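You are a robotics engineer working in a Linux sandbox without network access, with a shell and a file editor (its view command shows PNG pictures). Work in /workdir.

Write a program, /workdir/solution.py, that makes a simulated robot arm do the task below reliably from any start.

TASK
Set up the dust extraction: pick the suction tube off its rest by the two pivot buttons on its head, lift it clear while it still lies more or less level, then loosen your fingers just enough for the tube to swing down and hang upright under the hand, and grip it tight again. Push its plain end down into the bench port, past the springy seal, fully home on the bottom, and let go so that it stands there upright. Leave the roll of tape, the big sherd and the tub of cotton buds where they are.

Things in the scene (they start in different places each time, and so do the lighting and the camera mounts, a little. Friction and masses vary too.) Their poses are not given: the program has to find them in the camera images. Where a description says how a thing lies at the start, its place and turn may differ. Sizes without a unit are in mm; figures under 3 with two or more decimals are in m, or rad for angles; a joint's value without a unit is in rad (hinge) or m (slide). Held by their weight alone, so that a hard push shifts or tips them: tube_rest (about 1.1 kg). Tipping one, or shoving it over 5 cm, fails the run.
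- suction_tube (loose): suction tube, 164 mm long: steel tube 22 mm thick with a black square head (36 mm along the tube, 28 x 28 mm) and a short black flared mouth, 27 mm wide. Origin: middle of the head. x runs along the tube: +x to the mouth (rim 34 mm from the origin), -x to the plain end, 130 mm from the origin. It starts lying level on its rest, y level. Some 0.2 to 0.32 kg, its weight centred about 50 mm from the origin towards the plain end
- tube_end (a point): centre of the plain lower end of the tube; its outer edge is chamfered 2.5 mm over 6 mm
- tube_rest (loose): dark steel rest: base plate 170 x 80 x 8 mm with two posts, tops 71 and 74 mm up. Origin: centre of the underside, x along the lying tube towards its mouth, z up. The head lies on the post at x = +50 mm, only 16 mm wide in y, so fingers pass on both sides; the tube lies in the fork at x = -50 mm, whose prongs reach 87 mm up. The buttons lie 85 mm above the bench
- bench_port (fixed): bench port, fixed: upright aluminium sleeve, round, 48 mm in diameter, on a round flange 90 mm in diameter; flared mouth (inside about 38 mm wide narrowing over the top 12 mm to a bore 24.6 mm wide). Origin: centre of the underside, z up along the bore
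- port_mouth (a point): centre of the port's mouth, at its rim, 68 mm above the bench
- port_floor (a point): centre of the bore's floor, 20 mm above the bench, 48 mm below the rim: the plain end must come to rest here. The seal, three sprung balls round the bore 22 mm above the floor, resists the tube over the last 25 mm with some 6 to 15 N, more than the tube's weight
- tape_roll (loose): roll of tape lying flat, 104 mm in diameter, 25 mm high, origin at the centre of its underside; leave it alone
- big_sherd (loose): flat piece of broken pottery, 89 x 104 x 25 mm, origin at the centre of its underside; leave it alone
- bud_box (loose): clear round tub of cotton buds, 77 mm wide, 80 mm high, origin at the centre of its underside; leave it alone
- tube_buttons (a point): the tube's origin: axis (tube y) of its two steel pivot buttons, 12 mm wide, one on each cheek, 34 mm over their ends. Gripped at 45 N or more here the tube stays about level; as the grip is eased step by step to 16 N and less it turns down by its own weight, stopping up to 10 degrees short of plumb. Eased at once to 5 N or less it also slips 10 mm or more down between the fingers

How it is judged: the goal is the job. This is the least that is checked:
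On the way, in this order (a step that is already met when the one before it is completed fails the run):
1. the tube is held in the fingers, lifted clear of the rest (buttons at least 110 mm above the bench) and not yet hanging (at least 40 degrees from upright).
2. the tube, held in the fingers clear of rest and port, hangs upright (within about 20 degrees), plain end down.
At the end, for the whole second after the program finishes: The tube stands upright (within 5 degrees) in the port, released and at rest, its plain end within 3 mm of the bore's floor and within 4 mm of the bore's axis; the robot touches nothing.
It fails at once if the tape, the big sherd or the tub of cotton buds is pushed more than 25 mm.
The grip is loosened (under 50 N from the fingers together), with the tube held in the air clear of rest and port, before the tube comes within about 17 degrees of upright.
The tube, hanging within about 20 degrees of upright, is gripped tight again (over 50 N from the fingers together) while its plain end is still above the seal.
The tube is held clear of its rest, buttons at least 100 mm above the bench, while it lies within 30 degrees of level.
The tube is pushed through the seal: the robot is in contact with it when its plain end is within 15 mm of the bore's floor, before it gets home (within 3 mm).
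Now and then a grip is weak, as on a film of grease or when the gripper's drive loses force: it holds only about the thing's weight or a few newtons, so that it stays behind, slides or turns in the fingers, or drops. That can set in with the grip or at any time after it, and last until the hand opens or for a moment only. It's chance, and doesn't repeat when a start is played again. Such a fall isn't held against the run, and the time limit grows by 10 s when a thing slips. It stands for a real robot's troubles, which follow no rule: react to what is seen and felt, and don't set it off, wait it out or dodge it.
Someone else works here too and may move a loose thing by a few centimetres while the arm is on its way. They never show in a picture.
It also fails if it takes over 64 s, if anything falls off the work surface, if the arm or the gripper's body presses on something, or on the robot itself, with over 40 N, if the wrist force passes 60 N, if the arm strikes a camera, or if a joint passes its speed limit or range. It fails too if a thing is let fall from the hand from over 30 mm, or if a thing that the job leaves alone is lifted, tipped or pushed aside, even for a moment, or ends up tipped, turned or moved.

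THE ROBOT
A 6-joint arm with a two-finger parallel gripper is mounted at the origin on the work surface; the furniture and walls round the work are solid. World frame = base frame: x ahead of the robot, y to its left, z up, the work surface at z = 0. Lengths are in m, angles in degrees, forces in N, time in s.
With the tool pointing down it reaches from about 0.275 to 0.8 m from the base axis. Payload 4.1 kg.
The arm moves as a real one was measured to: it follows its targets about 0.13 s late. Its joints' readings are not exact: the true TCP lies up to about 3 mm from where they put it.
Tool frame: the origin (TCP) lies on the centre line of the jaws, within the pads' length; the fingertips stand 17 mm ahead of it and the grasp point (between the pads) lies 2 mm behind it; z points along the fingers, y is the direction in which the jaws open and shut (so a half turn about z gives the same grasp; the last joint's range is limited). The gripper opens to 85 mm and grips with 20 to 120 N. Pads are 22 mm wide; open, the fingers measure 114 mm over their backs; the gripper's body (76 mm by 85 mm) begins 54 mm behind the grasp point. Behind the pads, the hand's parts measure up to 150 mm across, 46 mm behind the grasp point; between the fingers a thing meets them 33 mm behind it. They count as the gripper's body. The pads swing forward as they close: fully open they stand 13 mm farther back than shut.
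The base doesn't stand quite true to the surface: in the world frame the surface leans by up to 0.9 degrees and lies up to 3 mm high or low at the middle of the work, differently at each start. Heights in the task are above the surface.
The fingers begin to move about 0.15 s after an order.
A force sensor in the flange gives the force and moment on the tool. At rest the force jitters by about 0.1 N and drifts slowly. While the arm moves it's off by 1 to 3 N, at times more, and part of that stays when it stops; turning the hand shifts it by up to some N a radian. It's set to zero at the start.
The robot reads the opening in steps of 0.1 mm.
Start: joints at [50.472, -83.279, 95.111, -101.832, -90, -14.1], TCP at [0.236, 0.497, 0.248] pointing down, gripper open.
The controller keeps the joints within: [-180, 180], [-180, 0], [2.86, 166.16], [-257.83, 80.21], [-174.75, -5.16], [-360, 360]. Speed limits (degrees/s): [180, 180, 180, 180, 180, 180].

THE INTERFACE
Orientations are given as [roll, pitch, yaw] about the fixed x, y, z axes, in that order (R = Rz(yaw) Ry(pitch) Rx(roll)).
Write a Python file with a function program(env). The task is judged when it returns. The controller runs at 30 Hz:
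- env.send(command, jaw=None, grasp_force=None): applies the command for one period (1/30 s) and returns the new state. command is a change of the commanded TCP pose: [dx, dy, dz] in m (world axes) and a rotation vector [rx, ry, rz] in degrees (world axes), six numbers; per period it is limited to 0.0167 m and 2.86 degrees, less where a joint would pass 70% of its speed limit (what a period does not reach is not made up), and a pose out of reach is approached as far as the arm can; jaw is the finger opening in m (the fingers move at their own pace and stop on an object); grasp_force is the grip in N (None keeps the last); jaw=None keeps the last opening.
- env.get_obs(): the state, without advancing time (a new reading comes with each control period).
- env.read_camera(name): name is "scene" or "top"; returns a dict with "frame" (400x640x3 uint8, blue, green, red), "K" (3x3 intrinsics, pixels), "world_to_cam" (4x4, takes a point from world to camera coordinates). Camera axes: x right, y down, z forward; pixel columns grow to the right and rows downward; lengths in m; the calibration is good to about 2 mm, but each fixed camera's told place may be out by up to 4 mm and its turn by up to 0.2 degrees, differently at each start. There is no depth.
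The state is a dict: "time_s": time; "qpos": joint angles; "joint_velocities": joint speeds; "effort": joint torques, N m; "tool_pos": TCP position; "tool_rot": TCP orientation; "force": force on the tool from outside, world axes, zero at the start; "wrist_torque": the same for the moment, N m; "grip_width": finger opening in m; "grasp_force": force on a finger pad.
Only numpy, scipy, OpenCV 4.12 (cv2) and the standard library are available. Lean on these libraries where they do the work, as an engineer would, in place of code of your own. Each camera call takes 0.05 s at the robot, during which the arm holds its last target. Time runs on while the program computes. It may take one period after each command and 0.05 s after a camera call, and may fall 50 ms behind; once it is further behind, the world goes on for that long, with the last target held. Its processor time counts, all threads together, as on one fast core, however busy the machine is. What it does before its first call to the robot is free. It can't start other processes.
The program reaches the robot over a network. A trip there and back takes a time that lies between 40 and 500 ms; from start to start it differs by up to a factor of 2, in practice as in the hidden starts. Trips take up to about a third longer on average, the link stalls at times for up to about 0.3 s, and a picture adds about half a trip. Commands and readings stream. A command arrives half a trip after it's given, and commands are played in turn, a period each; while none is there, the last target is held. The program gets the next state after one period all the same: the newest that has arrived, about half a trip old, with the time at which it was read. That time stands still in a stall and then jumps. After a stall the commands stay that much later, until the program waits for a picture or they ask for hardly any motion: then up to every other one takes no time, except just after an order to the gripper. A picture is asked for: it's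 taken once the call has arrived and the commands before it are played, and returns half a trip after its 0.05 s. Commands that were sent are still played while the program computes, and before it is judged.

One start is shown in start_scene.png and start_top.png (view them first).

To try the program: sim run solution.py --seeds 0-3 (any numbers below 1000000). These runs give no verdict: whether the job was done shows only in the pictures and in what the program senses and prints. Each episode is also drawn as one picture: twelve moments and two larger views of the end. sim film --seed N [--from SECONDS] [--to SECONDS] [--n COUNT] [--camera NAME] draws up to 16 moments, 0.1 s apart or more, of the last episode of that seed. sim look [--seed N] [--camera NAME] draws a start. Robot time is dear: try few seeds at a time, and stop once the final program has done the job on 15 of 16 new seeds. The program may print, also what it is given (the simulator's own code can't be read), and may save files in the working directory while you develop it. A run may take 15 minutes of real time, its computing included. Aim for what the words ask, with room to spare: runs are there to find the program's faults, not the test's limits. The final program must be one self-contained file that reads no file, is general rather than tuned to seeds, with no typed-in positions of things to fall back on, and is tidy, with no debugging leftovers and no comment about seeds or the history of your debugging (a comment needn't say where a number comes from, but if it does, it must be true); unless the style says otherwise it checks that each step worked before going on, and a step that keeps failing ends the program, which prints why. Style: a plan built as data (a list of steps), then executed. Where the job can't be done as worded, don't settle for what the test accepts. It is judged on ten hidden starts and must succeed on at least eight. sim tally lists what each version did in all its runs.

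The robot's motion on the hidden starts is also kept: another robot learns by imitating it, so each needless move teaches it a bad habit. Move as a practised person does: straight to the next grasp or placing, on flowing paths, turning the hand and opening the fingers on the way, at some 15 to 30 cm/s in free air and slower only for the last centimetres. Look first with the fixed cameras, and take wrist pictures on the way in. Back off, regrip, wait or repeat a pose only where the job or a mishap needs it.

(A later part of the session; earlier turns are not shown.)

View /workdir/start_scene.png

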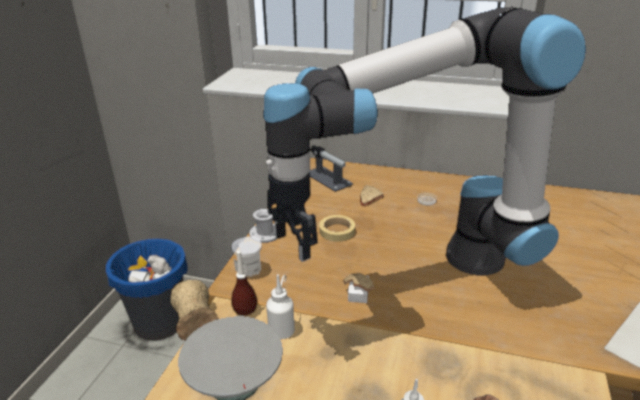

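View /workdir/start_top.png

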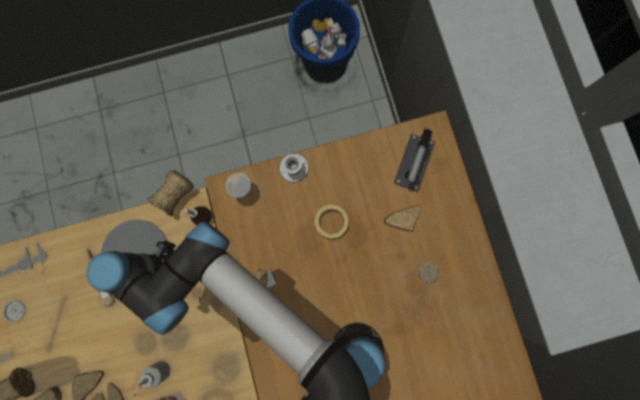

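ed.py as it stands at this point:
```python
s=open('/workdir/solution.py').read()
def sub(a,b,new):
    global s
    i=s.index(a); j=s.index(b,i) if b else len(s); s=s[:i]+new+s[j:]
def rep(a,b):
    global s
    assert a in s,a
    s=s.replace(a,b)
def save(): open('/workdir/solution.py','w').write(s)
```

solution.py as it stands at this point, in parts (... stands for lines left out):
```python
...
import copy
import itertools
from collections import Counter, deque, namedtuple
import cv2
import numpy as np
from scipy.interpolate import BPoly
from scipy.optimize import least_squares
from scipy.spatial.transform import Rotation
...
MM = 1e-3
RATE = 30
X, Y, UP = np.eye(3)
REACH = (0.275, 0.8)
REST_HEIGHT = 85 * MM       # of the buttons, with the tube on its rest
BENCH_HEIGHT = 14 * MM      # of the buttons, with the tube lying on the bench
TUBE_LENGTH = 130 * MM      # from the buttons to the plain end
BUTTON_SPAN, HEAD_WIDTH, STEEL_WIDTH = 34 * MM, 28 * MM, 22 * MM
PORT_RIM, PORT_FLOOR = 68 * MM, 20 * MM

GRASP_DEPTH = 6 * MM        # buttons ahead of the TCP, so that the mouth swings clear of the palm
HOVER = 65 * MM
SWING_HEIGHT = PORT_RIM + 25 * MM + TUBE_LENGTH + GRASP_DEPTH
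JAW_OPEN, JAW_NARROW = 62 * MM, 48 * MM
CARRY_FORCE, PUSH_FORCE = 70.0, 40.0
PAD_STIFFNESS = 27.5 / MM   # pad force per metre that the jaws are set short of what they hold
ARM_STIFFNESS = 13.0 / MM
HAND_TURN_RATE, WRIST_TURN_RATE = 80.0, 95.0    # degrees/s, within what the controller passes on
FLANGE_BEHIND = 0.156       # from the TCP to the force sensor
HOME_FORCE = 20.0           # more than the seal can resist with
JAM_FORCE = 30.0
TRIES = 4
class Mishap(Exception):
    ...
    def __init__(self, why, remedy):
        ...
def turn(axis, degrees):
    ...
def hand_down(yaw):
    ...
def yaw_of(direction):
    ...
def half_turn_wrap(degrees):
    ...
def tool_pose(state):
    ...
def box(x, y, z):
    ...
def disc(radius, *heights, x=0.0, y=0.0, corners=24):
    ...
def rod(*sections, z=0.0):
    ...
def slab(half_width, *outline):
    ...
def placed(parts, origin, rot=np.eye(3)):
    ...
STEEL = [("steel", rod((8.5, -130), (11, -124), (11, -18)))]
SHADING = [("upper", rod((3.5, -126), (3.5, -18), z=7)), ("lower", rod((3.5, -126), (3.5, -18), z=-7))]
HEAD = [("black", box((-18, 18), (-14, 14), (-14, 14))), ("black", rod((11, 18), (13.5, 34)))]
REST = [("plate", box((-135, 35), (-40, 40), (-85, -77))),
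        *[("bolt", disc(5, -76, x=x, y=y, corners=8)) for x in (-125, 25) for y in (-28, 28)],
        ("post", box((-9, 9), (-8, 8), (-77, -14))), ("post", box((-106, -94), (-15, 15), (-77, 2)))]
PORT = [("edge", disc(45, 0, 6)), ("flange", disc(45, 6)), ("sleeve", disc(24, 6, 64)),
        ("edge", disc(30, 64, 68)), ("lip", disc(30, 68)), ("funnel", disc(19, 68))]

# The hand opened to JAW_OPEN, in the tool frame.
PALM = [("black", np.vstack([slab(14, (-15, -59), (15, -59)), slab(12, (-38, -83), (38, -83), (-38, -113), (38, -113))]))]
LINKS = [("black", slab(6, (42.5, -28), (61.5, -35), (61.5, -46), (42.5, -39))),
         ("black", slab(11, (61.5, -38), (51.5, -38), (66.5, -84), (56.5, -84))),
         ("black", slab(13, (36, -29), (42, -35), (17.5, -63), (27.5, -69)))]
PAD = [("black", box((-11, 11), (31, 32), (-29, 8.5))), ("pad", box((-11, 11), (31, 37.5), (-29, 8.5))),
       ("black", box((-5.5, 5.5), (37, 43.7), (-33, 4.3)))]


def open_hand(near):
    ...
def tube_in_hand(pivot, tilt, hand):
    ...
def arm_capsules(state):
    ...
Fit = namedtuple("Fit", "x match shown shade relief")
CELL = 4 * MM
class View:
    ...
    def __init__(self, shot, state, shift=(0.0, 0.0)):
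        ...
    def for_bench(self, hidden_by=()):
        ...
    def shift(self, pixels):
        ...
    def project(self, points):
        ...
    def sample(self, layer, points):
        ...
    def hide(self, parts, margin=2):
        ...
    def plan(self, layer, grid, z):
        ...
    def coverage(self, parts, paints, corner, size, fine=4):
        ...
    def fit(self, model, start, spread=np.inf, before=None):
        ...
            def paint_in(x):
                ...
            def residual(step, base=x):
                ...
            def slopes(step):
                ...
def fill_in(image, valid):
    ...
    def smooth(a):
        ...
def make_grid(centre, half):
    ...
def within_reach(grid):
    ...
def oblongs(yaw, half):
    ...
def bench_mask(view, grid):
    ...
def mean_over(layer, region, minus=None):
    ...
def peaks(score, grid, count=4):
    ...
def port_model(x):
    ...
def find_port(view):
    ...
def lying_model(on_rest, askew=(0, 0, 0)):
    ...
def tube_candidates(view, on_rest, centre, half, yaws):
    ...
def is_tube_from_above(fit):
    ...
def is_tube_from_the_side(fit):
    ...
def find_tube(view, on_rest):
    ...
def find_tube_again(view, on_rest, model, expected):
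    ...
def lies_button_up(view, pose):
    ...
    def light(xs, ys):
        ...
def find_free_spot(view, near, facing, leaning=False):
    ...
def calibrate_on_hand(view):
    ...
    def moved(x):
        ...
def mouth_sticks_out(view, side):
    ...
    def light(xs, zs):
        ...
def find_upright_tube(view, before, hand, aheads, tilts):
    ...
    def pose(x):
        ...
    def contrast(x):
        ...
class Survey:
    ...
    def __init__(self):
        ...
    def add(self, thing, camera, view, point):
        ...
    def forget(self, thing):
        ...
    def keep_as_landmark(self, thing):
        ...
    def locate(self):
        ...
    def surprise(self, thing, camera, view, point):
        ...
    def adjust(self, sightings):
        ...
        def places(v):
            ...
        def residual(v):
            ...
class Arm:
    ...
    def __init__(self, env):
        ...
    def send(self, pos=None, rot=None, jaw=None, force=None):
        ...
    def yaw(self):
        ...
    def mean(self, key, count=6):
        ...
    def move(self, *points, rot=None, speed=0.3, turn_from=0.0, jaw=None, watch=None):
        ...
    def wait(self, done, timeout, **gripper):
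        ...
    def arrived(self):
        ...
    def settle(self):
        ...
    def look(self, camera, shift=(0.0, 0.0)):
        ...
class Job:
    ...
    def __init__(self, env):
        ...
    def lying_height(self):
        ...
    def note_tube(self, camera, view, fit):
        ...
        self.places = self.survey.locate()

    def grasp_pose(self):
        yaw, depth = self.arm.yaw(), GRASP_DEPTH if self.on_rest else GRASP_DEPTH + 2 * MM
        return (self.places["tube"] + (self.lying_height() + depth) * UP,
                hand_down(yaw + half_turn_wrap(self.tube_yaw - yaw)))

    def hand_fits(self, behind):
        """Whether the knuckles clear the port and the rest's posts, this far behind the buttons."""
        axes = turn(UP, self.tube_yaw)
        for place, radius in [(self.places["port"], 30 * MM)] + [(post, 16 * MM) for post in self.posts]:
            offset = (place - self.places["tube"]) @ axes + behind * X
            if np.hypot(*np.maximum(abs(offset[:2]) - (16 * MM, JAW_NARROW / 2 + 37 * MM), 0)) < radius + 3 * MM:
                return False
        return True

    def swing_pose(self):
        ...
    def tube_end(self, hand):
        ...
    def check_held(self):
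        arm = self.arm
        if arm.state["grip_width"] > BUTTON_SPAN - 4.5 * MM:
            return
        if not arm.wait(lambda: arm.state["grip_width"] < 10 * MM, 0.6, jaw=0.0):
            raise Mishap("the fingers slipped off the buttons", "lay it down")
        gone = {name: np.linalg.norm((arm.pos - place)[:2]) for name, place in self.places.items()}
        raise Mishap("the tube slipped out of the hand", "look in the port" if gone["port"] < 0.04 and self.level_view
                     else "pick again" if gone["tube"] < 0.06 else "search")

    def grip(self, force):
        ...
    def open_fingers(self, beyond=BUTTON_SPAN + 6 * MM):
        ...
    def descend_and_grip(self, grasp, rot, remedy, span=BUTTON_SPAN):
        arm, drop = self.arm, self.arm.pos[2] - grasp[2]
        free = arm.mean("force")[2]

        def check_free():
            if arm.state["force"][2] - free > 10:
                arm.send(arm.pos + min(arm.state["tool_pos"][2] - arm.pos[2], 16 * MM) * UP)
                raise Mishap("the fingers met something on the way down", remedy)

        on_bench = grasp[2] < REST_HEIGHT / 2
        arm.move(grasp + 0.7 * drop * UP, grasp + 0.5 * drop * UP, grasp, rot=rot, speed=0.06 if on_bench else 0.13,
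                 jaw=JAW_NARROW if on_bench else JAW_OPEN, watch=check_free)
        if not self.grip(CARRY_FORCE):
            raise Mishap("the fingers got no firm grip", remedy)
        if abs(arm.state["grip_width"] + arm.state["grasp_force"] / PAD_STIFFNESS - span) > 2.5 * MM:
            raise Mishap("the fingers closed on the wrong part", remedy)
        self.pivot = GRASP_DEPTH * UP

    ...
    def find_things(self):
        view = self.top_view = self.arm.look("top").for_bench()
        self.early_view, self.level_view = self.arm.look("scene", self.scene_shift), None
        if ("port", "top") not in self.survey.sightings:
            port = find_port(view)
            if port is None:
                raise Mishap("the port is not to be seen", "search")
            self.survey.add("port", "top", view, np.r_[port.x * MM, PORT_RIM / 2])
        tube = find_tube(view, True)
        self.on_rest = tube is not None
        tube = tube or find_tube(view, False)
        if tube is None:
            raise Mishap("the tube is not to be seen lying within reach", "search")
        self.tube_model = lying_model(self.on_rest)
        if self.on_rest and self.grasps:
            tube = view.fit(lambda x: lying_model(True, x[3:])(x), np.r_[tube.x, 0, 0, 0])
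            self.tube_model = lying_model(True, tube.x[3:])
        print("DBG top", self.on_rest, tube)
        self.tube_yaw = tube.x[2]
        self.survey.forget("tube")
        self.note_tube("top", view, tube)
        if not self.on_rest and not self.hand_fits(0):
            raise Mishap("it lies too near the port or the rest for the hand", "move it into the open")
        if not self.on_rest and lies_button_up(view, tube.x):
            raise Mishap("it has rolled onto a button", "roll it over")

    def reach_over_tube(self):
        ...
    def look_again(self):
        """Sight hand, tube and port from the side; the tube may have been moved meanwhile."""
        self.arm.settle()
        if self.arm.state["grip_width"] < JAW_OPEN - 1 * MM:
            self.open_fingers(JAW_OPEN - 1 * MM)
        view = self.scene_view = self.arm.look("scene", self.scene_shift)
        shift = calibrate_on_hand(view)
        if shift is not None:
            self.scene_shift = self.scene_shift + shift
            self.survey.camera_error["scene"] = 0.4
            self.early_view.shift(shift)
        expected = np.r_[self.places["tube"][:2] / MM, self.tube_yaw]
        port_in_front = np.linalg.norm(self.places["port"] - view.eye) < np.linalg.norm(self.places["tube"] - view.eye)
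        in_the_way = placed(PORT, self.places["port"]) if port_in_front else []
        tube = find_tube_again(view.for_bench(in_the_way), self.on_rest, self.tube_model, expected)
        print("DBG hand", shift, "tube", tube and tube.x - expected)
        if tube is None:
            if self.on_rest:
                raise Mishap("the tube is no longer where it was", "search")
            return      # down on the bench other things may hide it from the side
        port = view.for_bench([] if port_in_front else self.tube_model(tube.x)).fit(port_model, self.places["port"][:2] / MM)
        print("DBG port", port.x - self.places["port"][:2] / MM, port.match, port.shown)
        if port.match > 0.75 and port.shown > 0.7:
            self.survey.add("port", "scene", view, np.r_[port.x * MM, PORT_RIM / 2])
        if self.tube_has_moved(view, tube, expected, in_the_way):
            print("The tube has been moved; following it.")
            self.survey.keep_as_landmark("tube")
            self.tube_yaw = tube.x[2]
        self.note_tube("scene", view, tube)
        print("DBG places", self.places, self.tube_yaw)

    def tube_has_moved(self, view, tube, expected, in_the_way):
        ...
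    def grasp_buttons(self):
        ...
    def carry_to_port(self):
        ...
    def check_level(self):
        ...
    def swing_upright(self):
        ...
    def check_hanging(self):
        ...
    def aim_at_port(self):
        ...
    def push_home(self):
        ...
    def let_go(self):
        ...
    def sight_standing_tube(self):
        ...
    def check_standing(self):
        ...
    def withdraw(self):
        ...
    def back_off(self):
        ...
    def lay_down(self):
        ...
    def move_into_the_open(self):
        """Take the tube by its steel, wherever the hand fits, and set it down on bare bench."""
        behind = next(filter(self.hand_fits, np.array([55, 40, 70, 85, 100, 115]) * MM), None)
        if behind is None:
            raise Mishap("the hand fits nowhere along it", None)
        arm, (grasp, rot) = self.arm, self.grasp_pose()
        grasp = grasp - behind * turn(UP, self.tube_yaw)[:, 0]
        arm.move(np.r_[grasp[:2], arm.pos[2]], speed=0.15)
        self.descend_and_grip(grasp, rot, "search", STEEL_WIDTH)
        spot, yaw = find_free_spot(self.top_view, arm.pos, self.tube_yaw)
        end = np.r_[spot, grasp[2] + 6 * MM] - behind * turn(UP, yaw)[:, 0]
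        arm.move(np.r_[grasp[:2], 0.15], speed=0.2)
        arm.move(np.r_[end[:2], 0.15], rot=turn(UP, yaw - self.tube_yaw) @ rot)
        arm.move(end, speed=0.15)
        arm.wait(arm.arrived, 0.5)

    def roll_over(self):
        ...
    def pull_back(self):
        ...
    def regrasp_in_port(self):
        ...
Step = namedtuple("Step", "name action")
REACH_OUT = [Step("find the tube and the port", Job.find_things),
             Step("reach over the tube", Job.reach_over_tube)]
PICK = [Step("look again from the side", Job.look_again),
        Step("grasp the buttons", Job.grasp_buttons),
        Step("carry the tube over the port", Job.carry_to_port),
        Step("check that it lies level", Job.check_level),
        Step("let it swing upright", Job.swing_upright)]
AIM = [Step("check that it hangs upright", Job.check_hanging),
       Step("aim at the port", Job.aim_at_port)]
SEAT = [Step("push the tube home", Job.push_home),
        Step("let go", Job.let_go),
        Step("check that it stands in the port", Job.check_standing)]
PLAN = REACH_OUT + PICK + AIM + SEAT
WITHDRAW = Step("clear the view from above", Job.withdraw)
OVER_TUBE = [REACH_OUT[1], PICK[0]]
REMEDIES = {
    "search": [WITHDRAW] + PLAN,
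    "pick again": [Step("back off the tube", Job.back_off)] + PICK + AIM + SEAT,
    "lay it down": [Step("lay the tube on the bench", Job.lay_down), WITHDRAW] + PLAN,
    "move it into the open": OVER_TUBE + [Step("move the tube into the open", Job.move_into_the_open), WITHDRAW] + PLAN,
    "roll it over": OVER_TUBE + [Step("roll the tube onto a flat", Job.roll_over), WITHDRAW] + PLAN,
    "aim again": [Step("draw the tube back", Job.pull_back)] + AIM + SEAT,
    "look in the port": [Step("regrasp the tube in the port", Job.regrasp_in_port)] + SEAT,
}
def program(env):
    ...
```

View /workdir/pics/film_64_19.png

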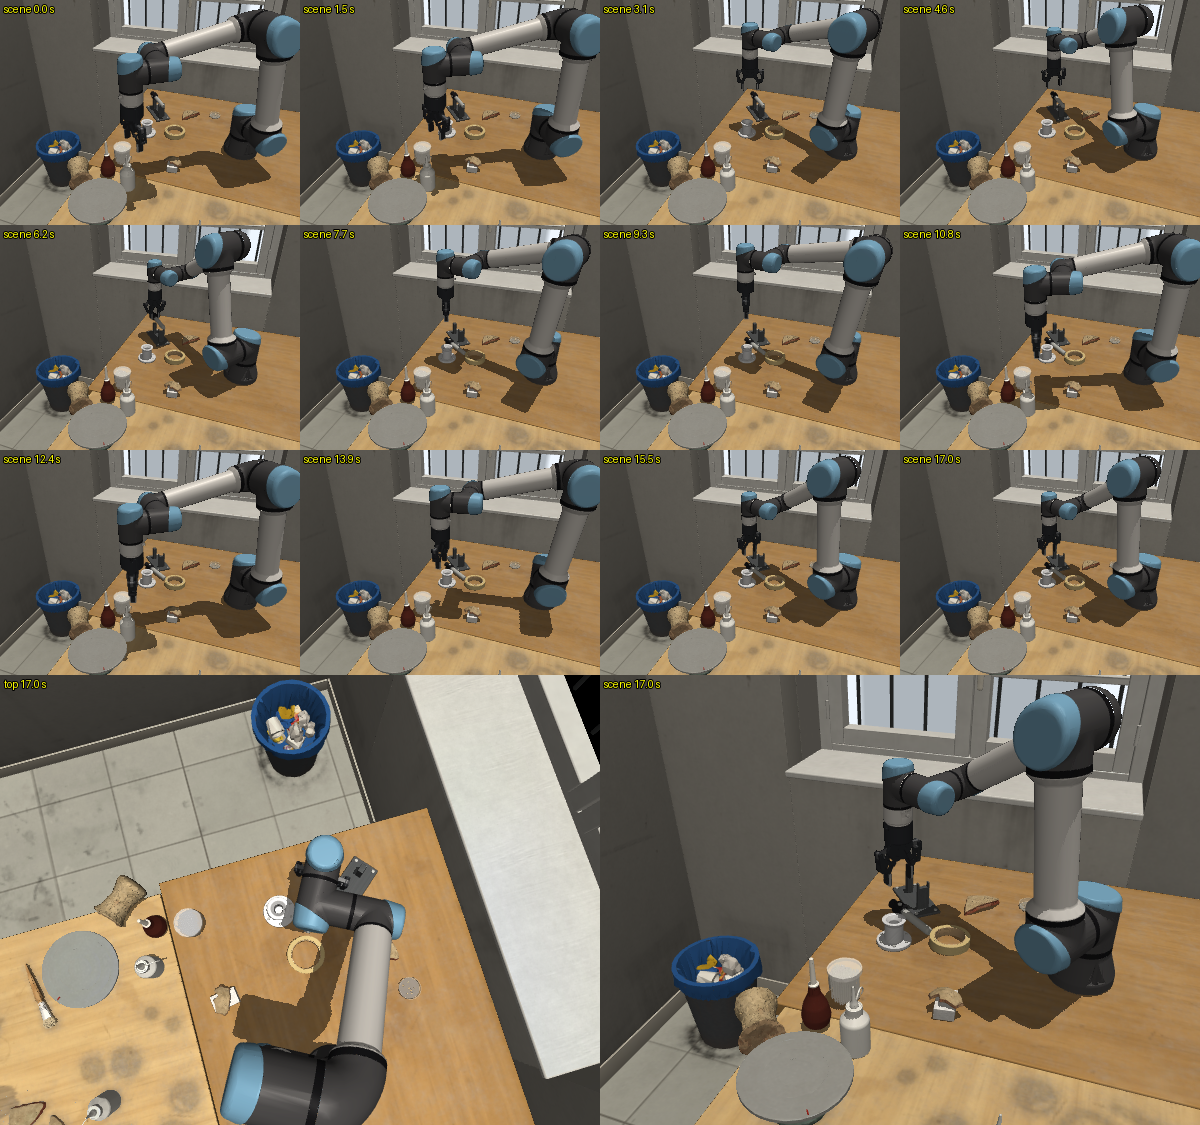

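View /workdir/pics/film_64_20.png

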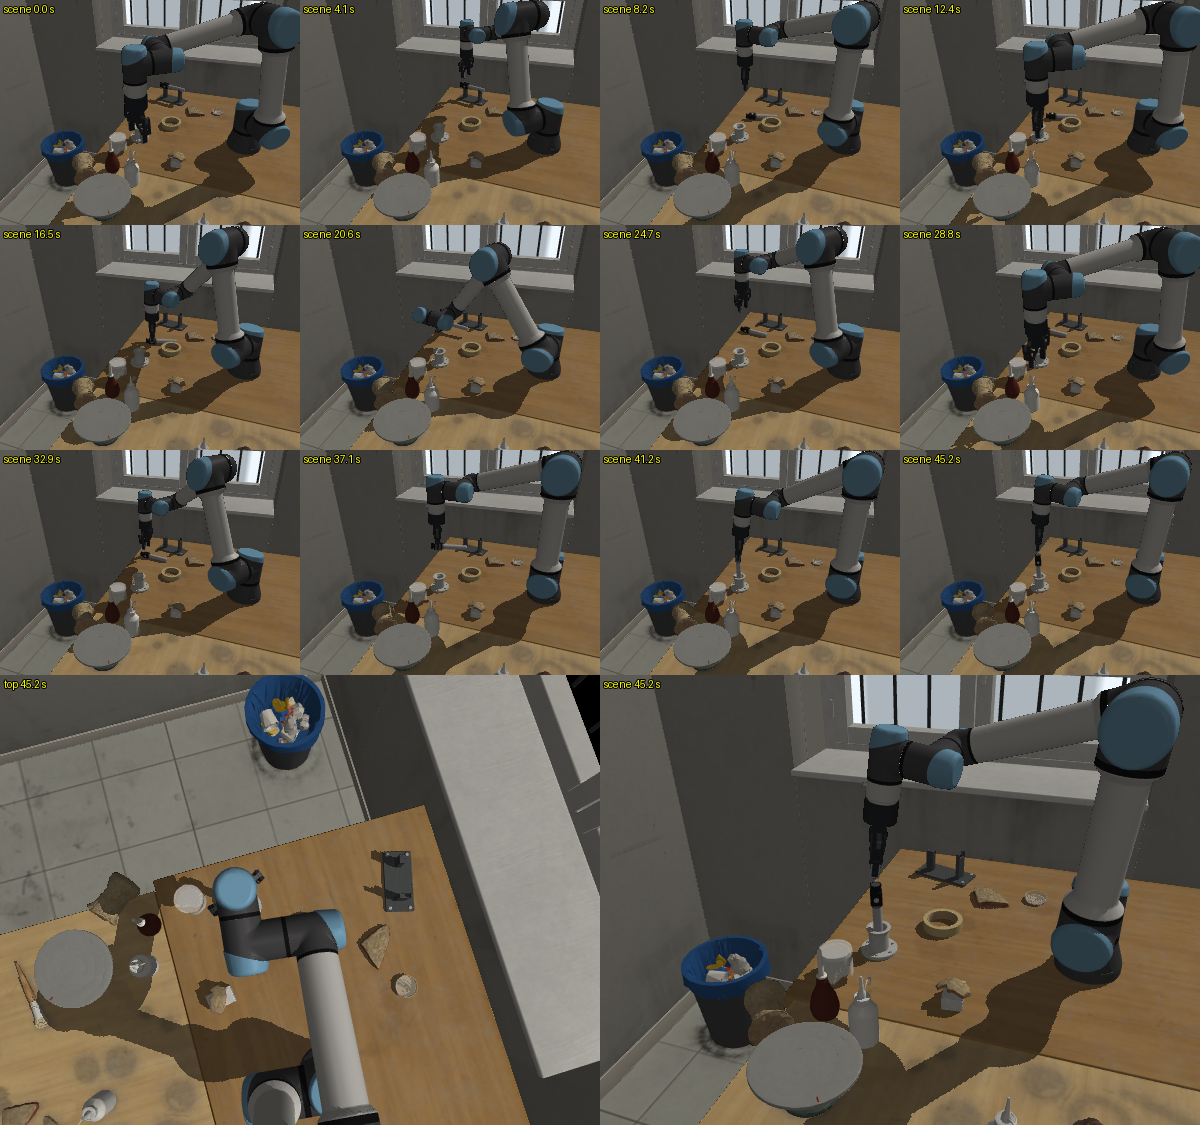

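```bash
cd /workdir && cat > e2.py <<'EOF'
from ed import *
import ed,re
rep('JAW_OPEN, JAW_NARROW = 62 * MM, 48 * MM\n','JAW_OPEN = 62 * MM\nJAW_SLACK = 14 * MM         # opening to spare when grasping among other things on the bench\n')
rep('''    def hand_fits(self, behind):
        """Whether the knuckles clear the port and the rest's posts, this far behind the buttons."""
        axes = turn(UP, self.tube_yaw)
''','''    def hand_fits(self, behind, span):
        """Whether the knuckles clear the port and the rest's posts, grasping this far behind the buttons."""
        axes, knuckles = turn(UP, self.tube_yaw), (16 * MM, (span + JAW_SLACK) / 2 + 37 * MM)
''')
rep('- (16 * MM, JAW_NARROW / 2 + 37 * MM), 0))','- knuckles, 0))')
rep('jaw=JAW_NARROW if on_bench','jaw=span + JAW_SLACK if on_bench')
rep('self.hand_fits(0)','self.hand_fits(0, BUTTON_SPAN)')
rep('next(filter(self.hand_fits, np.array([55, 40, 70, 85, 100, 115]) * MM), None)',
    'next((x * MM for x in (55, 40, 70, 85, 100, 115) if self.hand_fits(x * MM, STEEL_WIDTH)), None)')
rep('''PALM = [("black", np.vstack([slab(14, (-15, -59), (15, -59)), slab(12, (-38, -83), (38, -83), (-38, -113), (38, -113))]))]''',
'''PALM = [("black", np.vstack([slab(14, (-15, -59), (15, -59)),
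                             slab(12, (-38, -83), (38, -83), (-38, -113), (38, -113))]))]''')
rep('''        port = view.for_bench([] if port_in_front else self.tube_model(tube.x)).fit(port_model, self.places["port"][:2] / MM)
''','''        port_view = view.for_bench([] if port_in_front else self.tube_model(tube.x))
        port = port_view.fit(port_model, self.places["port"][:2] / MM)
''')
rep('''        gone = {name: np.linalg.norm((arm.pos - place)[:2]) for name, place in self.places.items()}
        raise Mishap("the tube slipped out of the hand", "look in the port" if gone["port"] < 0.04 and self.level_view
                     else "pick again" if gone["tube"] < 0.06 else "search")
''','''        if self.level_view and np.linalg.norm((arm.pos - self.places["port"])[:2]) < 40 * MM:
            raise Mishap("the tube slipped out of the hand over the port", "look in the port")
        if np.linalg.norm((arm.pos - self.places["tube"])[:2]) < 60 * MM:
            raise Mishap("the tube stayed behind", "pick again")
        raise Mishap("the tube slipped out of the hand", "search")
''')
save()
open('/workdir/solution_dbg_v16.py','w').write(ed.s)
ed.s=re.sub(r'^ *print\("DBG.*\n','',ed.s,flags=re.M)
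save()
EOF
python e2.py; grep -n DBG solution.py; awk 'length>120{print FILENAME": "FNR}' solution.py; python -m pyflakes solution.py 2>&1 | head; sed -n '520,700p' solution.py
```

```bash
cd /workdir && mk(){ (cat solution_dbg_v16.py wrap.py; echo "FT=$2"; cat fault.py) > $1.py; } && mk fA "('carry_to_port',30,.045,9)" && sim run fA.py --seeds 18-19 2>&1 | cut -c1-200 | grep -v "DBG \(port\|early\|misfit\|fit\)"
```

```text
                for (thing, camera), (view, point) in sightings])

        best = least_squares(residual, np.zeros(7 + 2 * len(first)), x_scale=10.0, ftol=1e-4)
        return places(best.x), 2 * best.cost


# ---------------------------------------------------------------- motion

class Arm:
    """Streams targets to the robot and keeps the commanded pose and the latest readings."""

    def __init__(self, env):
        self.env, self.state = env, env.get_obs()
        self.pos, self.rot = tool_pose(self.state)
        self.recent = deque([self.state], maxlen=6)

    def send(self, pos=None, rot=None, jaw=None, force=None):
        pos, rot = self.pos if pos is None else pos, self.rot if rot is None else rot
        spin = Rotation.from_matrix(rot @ self.rot.T).as_rotvec(degrees=True)
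        self.state = self.env.send([*(pos - self.pos), *spin], jaw=jaw, grasp_force=force)
        self.pos, self.rot = pos, rot
        self.recent.append(self.state)

    def yaw(self):
        return yaw_of(self.rot[:, 0])

    def mean(self, key, count=6):
        return np.mean([state[key] for state in self.recent][-count:], axis=0)

    def move(self, *points, rot=None, speed=0.3, turn_from=0.0, jaw=None, watch=None):
        """Follow the Bezier curve with these control points, easing in and out and turning on the way."""
        curve = BPoly(np.array([self.pos, *points])[:, None], [0, 1])(np.linspace(0, 1, 200))
        length = np.r_[0, np.cumsum(np.linalg.norm(np.diff(curve, axis=0), axis=1) + 1e-9)]
        first = self.rot
        spin = Rotation.from_matrix((first if rot is None else rot) @ first.T).as_rotvec()
        straight = turn_from / length[-1]
        wrist = np.degrees(np.linalg.norm(spin - np.radians(yaw_of(curve[-1]) - yaw_of(curve[0])) * UP))
        turning = max(np.degrees(np.linalg.norm(spin)) / HAND_TURN_RATE, wrist / WRIST_TURN_RATE)
        cruise = max(length[-1] / speed, turning / (1 - straight), 0.2)
        ramp = np.hanning(round(min(cruise, 0.45) * RATE) + 2)[1:-1]
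        pace = np.convolve(np.ones(int(np.ceil(cruise * RATE))), ramp)
        for share in np.cumsum(pace) / pace.sum():
            pos = np.array([np.interp(share * length[-1], length, axis) for axis in curve.T])
            turned = np.interp(share, (straight, 1), (0, 1))
            self.send(pos, Rotation.from_rotvec(turned * spin).as_matrix() @ first, jaw)
            if watch:
                watch()

    def wait(self, done, timeout, **gripper):
        """Hold still until done() is true; returns whether it became so."""
        for _ in range(round(timeout * RATE)):
            self.send(**gripper)
            if done():
                return True
        return False

    def arrived(self):
        return np.linalg.norm(self.state["tool_pos"] - self.pos) < 1 * MM

    def settle(self):
        """Wait until the arm is at its target, making up for what the controller may have cut off."""
        if self.wait(self.arrived, 1.5):
            return
        pos, rot = self.pos, self.rot
        self.pos, self.rot = tool_pose(self.state)
        if np.linalg.norm(self.state["force"]) < 15:
            self.move(pos, rot=rot, speed=0.1)
            if self.wait(self.arrived, 1.5):
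                return
        raise Mishap("the arm does not get to its target", None)

    def look(self, camera, shift=(0.0, 0.0)):
        shot = self.env.read_camera(camera)
        self.state = self.env.get_obs()
        return View(shot, self.state, shift)


# ---------------------------------------------------------------- the steps

class Job:
    """The steps of the plan, and what they learn and hand on."""

    def __init__(self, env):
        self.arm, self.survey = Arm(env), Survey()
        self.lookout = self.arm.pos
        self.scene_shift = np.zeros(2)
        self.top_view = self.early_view = self.scene_view = self.level_view = None
        self.places = self.on_rest = self.tube_model = self.tube_yaw = None
        self.pivot = self.tilt = None       # of the tube in the hand
        self.side = None                    # the mouth of the level tube points along side * tool x
        self.posts = []
        self.grasps = self.jams = 0

    def lying_height(self):
        return REST_HEIGHT if self.on_rest else BENCH_HEIGHT

    def note_tube(self, camera, view, fit):
        self.survey.add("tube", camera, view, np.r_[fit.x[:2] * MM, self.lying_height()])
        self.places = self.survey.locate()

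    def grasp_pose(self):
        yaw, depth = self.arm.yaw(), GRASP_DEPTH if self.on_rest else GRASP_DEPTH + 2 * MM
        return (self.places["tube"] + (self.lying_height() + depth) * UP,
                hand_down(yaw + half_turn_wrap(self.tube_yaw - yaw)))

    def hand_fits(self, behind, span):
        """Whether the knuckles clear the port and the rest's posts, grasping this far behind the buttons."""
        axes, knuckles = turn(UP, self.tube_yaw), (16 * MM, (span + JAW_SLACK) / 2 + 37 * MM)
        for place, radius in [(self.places["port"], 30 * MM)] + [(post, 16 * MM) for post in self.posts]:
            offset = (place - self.places["tube"]) @ axes + behind * X
            if np.hypot(*np.maximum(abs(offset[:2]) - knuckles, 0)) < radius + 3 * MM:
                return False
        return True

    def swing_pose(self):
        """Over the port, with the plane of the swing square to the scene camera's line of sight."""
        pos, yaw = self.places["port"] + SWING_HEIGHT * UP, self.arm.yaw()
        return pos, hand_down(yaw + half_turn_wrap(yaw_of(pos - self.scene_view.eye) + 90 - yaw))

    def tube_end(self, hand):
        origin, rot = tube_in_hand(self.pivot, self.tilt, hand)
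        return origin - TUBE_LENGTH * rot[:, 0]

    def check_held(self):
        arm = self.arm
        if arm.state["grip_width"] > BUTTON_SPAN - 4.5 * MM:
            return
        if not arm.wait(lambda: arm.state["grip_width"] < 10 * MM, 0.6, jaw=0.0):
            raise Mishap("the fingers slipped off the buttons", "lay it down")
        if self.level_view and np.linalg.norm((arm.pos - self.places["port"])[:2]) < 40 * MM:
            raise Mishap("the tube slipped out of the hand over the port", "look in the port")
        if np.linalg.norm((arm.pos - self.places["tube"])[:2]) < 60 * MM:
            raise Mishap("the tube stayed behind", "pick again")
        raise Mishap("the tube slipped out of the hand", "search")

    def grip(self, force):
        """Close the fingers; returns whether they reach the force."""
        arm = self.arm
        arm.wait(lambda: arm.state["grasp_force"] > 0.85 * force or arm.state["grip_width"] < 10 * MM,
                 1.0, jaw=0.0, force=force)
        return arm.state["grasp_force"] > 0.7 * force

    def open_fingers(self, beyond=BUTTON_SPAN + 6 * MM):
        if not self.arm.wait(lambda: self.arm.state["grip_width"] > beyond, 2.0, jaw=JAW_OPEN):
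            raise Mishap("the fingers did not open", None)

    def descend_and_grip(self, grasp, rot, remedy, span=BUTTON_SPAN):
        arm, drop = self.arm, self.arm.pos[2] - grasp[2]
        free = arm.mean("force")[2]

        def check_free():
            if arm.state["force"][2] - free > 10:
                arm.send(arm.pos + min(arm.state["tool_pos"][2] - arm.pos[2], 16 * MM) * UP)
                raise Mishap("the fingers met something on the way down", remedy)

        on_bench = grasp[2] < REST_HEIGHT / 2
        arm.move(grasp + 0.7 * drop * UP, grasp + 0.5 * drop * UP, grasp, rot=rot, speed=0.06 if on_bench else 0.13,
                 jaw=span + JAW_SLACK if on_bench else JAW_OPEN, watch=check_free)
        if not self.grip(CARRY_FORCE):
            raise Mishap("the fingers got no firm grip", remedy)
        if abs(arm.state["grip_width"] + arm.state["grasp_force"] / PAD_STIFFNESS - span) > 2.5 * MM:
            raise Mishap("the fingers closed on the wrong part", remedy)
        self.pivot = GRASP_DEPTH * UP

    # The job.

    def find_things(self):
        view = self.top_view = self.arm.look("top").for_bench()
        self.early_view, self.level_view = self.arm.look("scene", self.scene_shift), None
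        if ("port", "top") not in self.survey.sightings:
            port = find_port(view)
            if port is None:
                raise Mishap("the port is not to be seen", "search")
            self.survey.add("port", "top", view, np.r_[port.x * MM, PORT_RIM / 2])
        tube = find_tube(view, True)
        self.on_rest = tube is not None
        tube = tube or find_tube(view, False)
        if tube is None:
            raise Mishap("the tube is not to be seen lying within reach", "search")
        self.tube_model = lying_model(self.on_rest)
        if self.on_rest and self.grasps:
```

```text
seed 18: ran (62.14 s, 4.97 s of it while the program computed)
  peaks (forces smoothed over 0.04 s; joint_speed as a share of its limit): {'wrist_N': 30.07, 'joint_speed': 0.52}
  printed:
    DBG top True <[584.7 -96.9 340.1] m0.99 s1.00 pl23/0.53 st50/1.13 bl10/0.23>
    DBG hand [1.2197 0.5166] tube [ 3.0023 -9.2298 -1.3746]
    DBG places {'port': array([0.4398, 0.1089, 0.0018]), 'tube': array([ 0.5837, -0.0995,  0.0022])} 340.0890550336969
    FAULT
    Could not check that it lies level: the tube slipped out of the hand over the port.
    DBG upright <[-10.4  36.2  18.3] m0.94 s0.45 st-11/2.30 bl99/1.34> 0.6304796
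    Could not regrasp the tube in the port: the tube does not stand in the port.
    DBG top False <[506.9   7.9 343.2] m0.97 s1.00 st50/1.20 bl18/0.41>
    Could not find the tube and the port: it lies too near the port or the rest for the hand.
    DBG hand [-0.049  -0.1619] tube [-5.474  -4.0191 -4.9982]
    The tube has been moved; following it.
    DBG places {'port': array([0.4395, 0.1093, 0.0015]), <object object at 0x7fdd4f130590>: array([0.5062, 0.0056, 0.0013]), 'tube': array([0.4994, 0.004 , 0.0013])} 338.2020834413669
    DBG top False <[ 470.5 -198.8   42.6] m0.97 s1.00 st50/1.17 bl13/0.31>
    DBG button 1.153012
    Could not find the tube and the port: it has rolled onto a button.
    DBG hand [-0.004   0.9197] tube [ 7.0954 -8.0338 -6.1168]
    The tube has been moved; following it.
    DBG places {'port': array([0.4402, 0.108 , 0.003 ]), <object object at 0x7fdd4f130590>: array([0.5069, 0.0044, 0.0027]), <object object at 0x7fdd4f130550>: array([ 0.4709, -0.2019,  0.0024]), 'tub
    DBG top False <[540.6  44.7  10.4] m0.98 s1.00 st50/1.17 bl11/0.27>
    DBG button 0.01794219
    DBG hand [-0.3528 -0.6458] tube [-0.8444 -1.6753 -3.1021]
    DBG places {'port': array([0.4393, 0.1083, 0.0018]), <object object at 0x7fdd4f130590>: array([0.5059, 0.0047, 0.0019]), <object object at 0x7fdd4f130550>: array([ 0.4704, -0.2016,  0.0024]), 'tub
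    DBG mouth -0.87662935
    DBG onset 17.970065474510193 3.580818794040944
    DBG upright <[0.7 7.6 6.6] m0.99 s0.50 st96/0.90 bl28/0.33> 17.6454
    DBG home 0.0007495907033380315 23.21945044246538 [-0.0007  0.0002  0.0207]
    DBG upright <[-0.2  2.2 -0.8] m0.90 s0.59 st96/0.80 bl50/0.57> 20.686523
    The tube stands in the port.
    LOG 1799216087733679628
seed 19: ran (62.43 s, 5.09 s of it while the program computed)
  peaks (forces smoothed over 0.04 s; joint_speed as a share of its limit): {'wrist_N': 28.11, 'joint_speed': 0.52}
  printed:
    DBG top True <[543.6 -90.9 325.3] m0.98 s1.00 pl23/0.52 st52/1.19 bl11/0.26>
    DBG hand [ 0.2575 -0.175 ] tube [-5.1174 -1.5167 -1.0529]
    DBG places {'port': array([0.4366, 0.1342, 0.0006]), 'tube': array([ 0.5399, -0.0931, -0.    ])} 325.29286643579553
    FAULT
    Could not check that it lies level: the tube slipped out of the hand over the port.
    DBG upright <[-25.8  10.9  21. ] m-1.52 s0.58 st73/0.96 bl134/1.01> 1.1797417
    Could not regrasp the tube in the port: the tube does not stand in the port.
    DBG top False <[500.1  24.7 348.1] m0.95 s1.00 st53/1.31 bl19/0.46>
    Could not find the tube and the port: it lies too near the port or the rest for the hand.
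    DBG hand [ 0.1141 -0.0883] tube [ 3.4662 -5.2342 -4.3562]
    DBG places {'port': array([0.4375, 0.1344, 0.0007]), 'tube': array([0.4983, 0.022 , 0.0012])} 348.06874652580547
    DBG top False <[ 467.  -184.3   46.5] m0.95 s1.00 st52/1.20 bl14/0.33>
    DBG button 1.1068115
    Could not find the tube and the port: it has rolled onto a button.
    DBG hand [-0.0319  0.1923] tube [ 0.2446 -1.4967 -3.4266]
    DBG places {'port': array([0.4369, 0.1343, 0.0009]), 'tube': array([ 0.4649, -0.1864,  0.0004])} 46.48976055259537
    DBG top False <[555.4  62.8   4.9] m0.97 s1.00 st52/1.20 bl14/0.32>
    DBG button 0.03252244
    DBG hand [-0.2149  0.2707] tube [-0.1849 -0.4453 -0.9121]
    DBG places {'port': array([0.4367, 0.1338, 0.001 ]), 'tube': array([0.5528, 0.0604, 0.0006])} 4.925913115323763
    DBG mouth -1.1886597
    DBG onset 16.41797661781311 3.2316889616219515
    DBG upright <[-1.5  7.3 -3.5] m0.99 s0.50 st99/0.73 bl-121/-0.88> 41.11833
    DBG home 0.0011155974994552266 20.884024557788678 [ 0.0008 -0.0009  0.0211]
    DBG upright <[0.7 1.1 0.6] m0.97 s0.56 st96/0.72 bl32/0.26> 41.026203
    The tube stands in the port.
    LOG 1799216088585216297
seed 18 drawn, picture: /workdir/pics/film_66_18.png
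seed 19 drawn, picture: /workdir/pics/film_66_19.png
2 run
```

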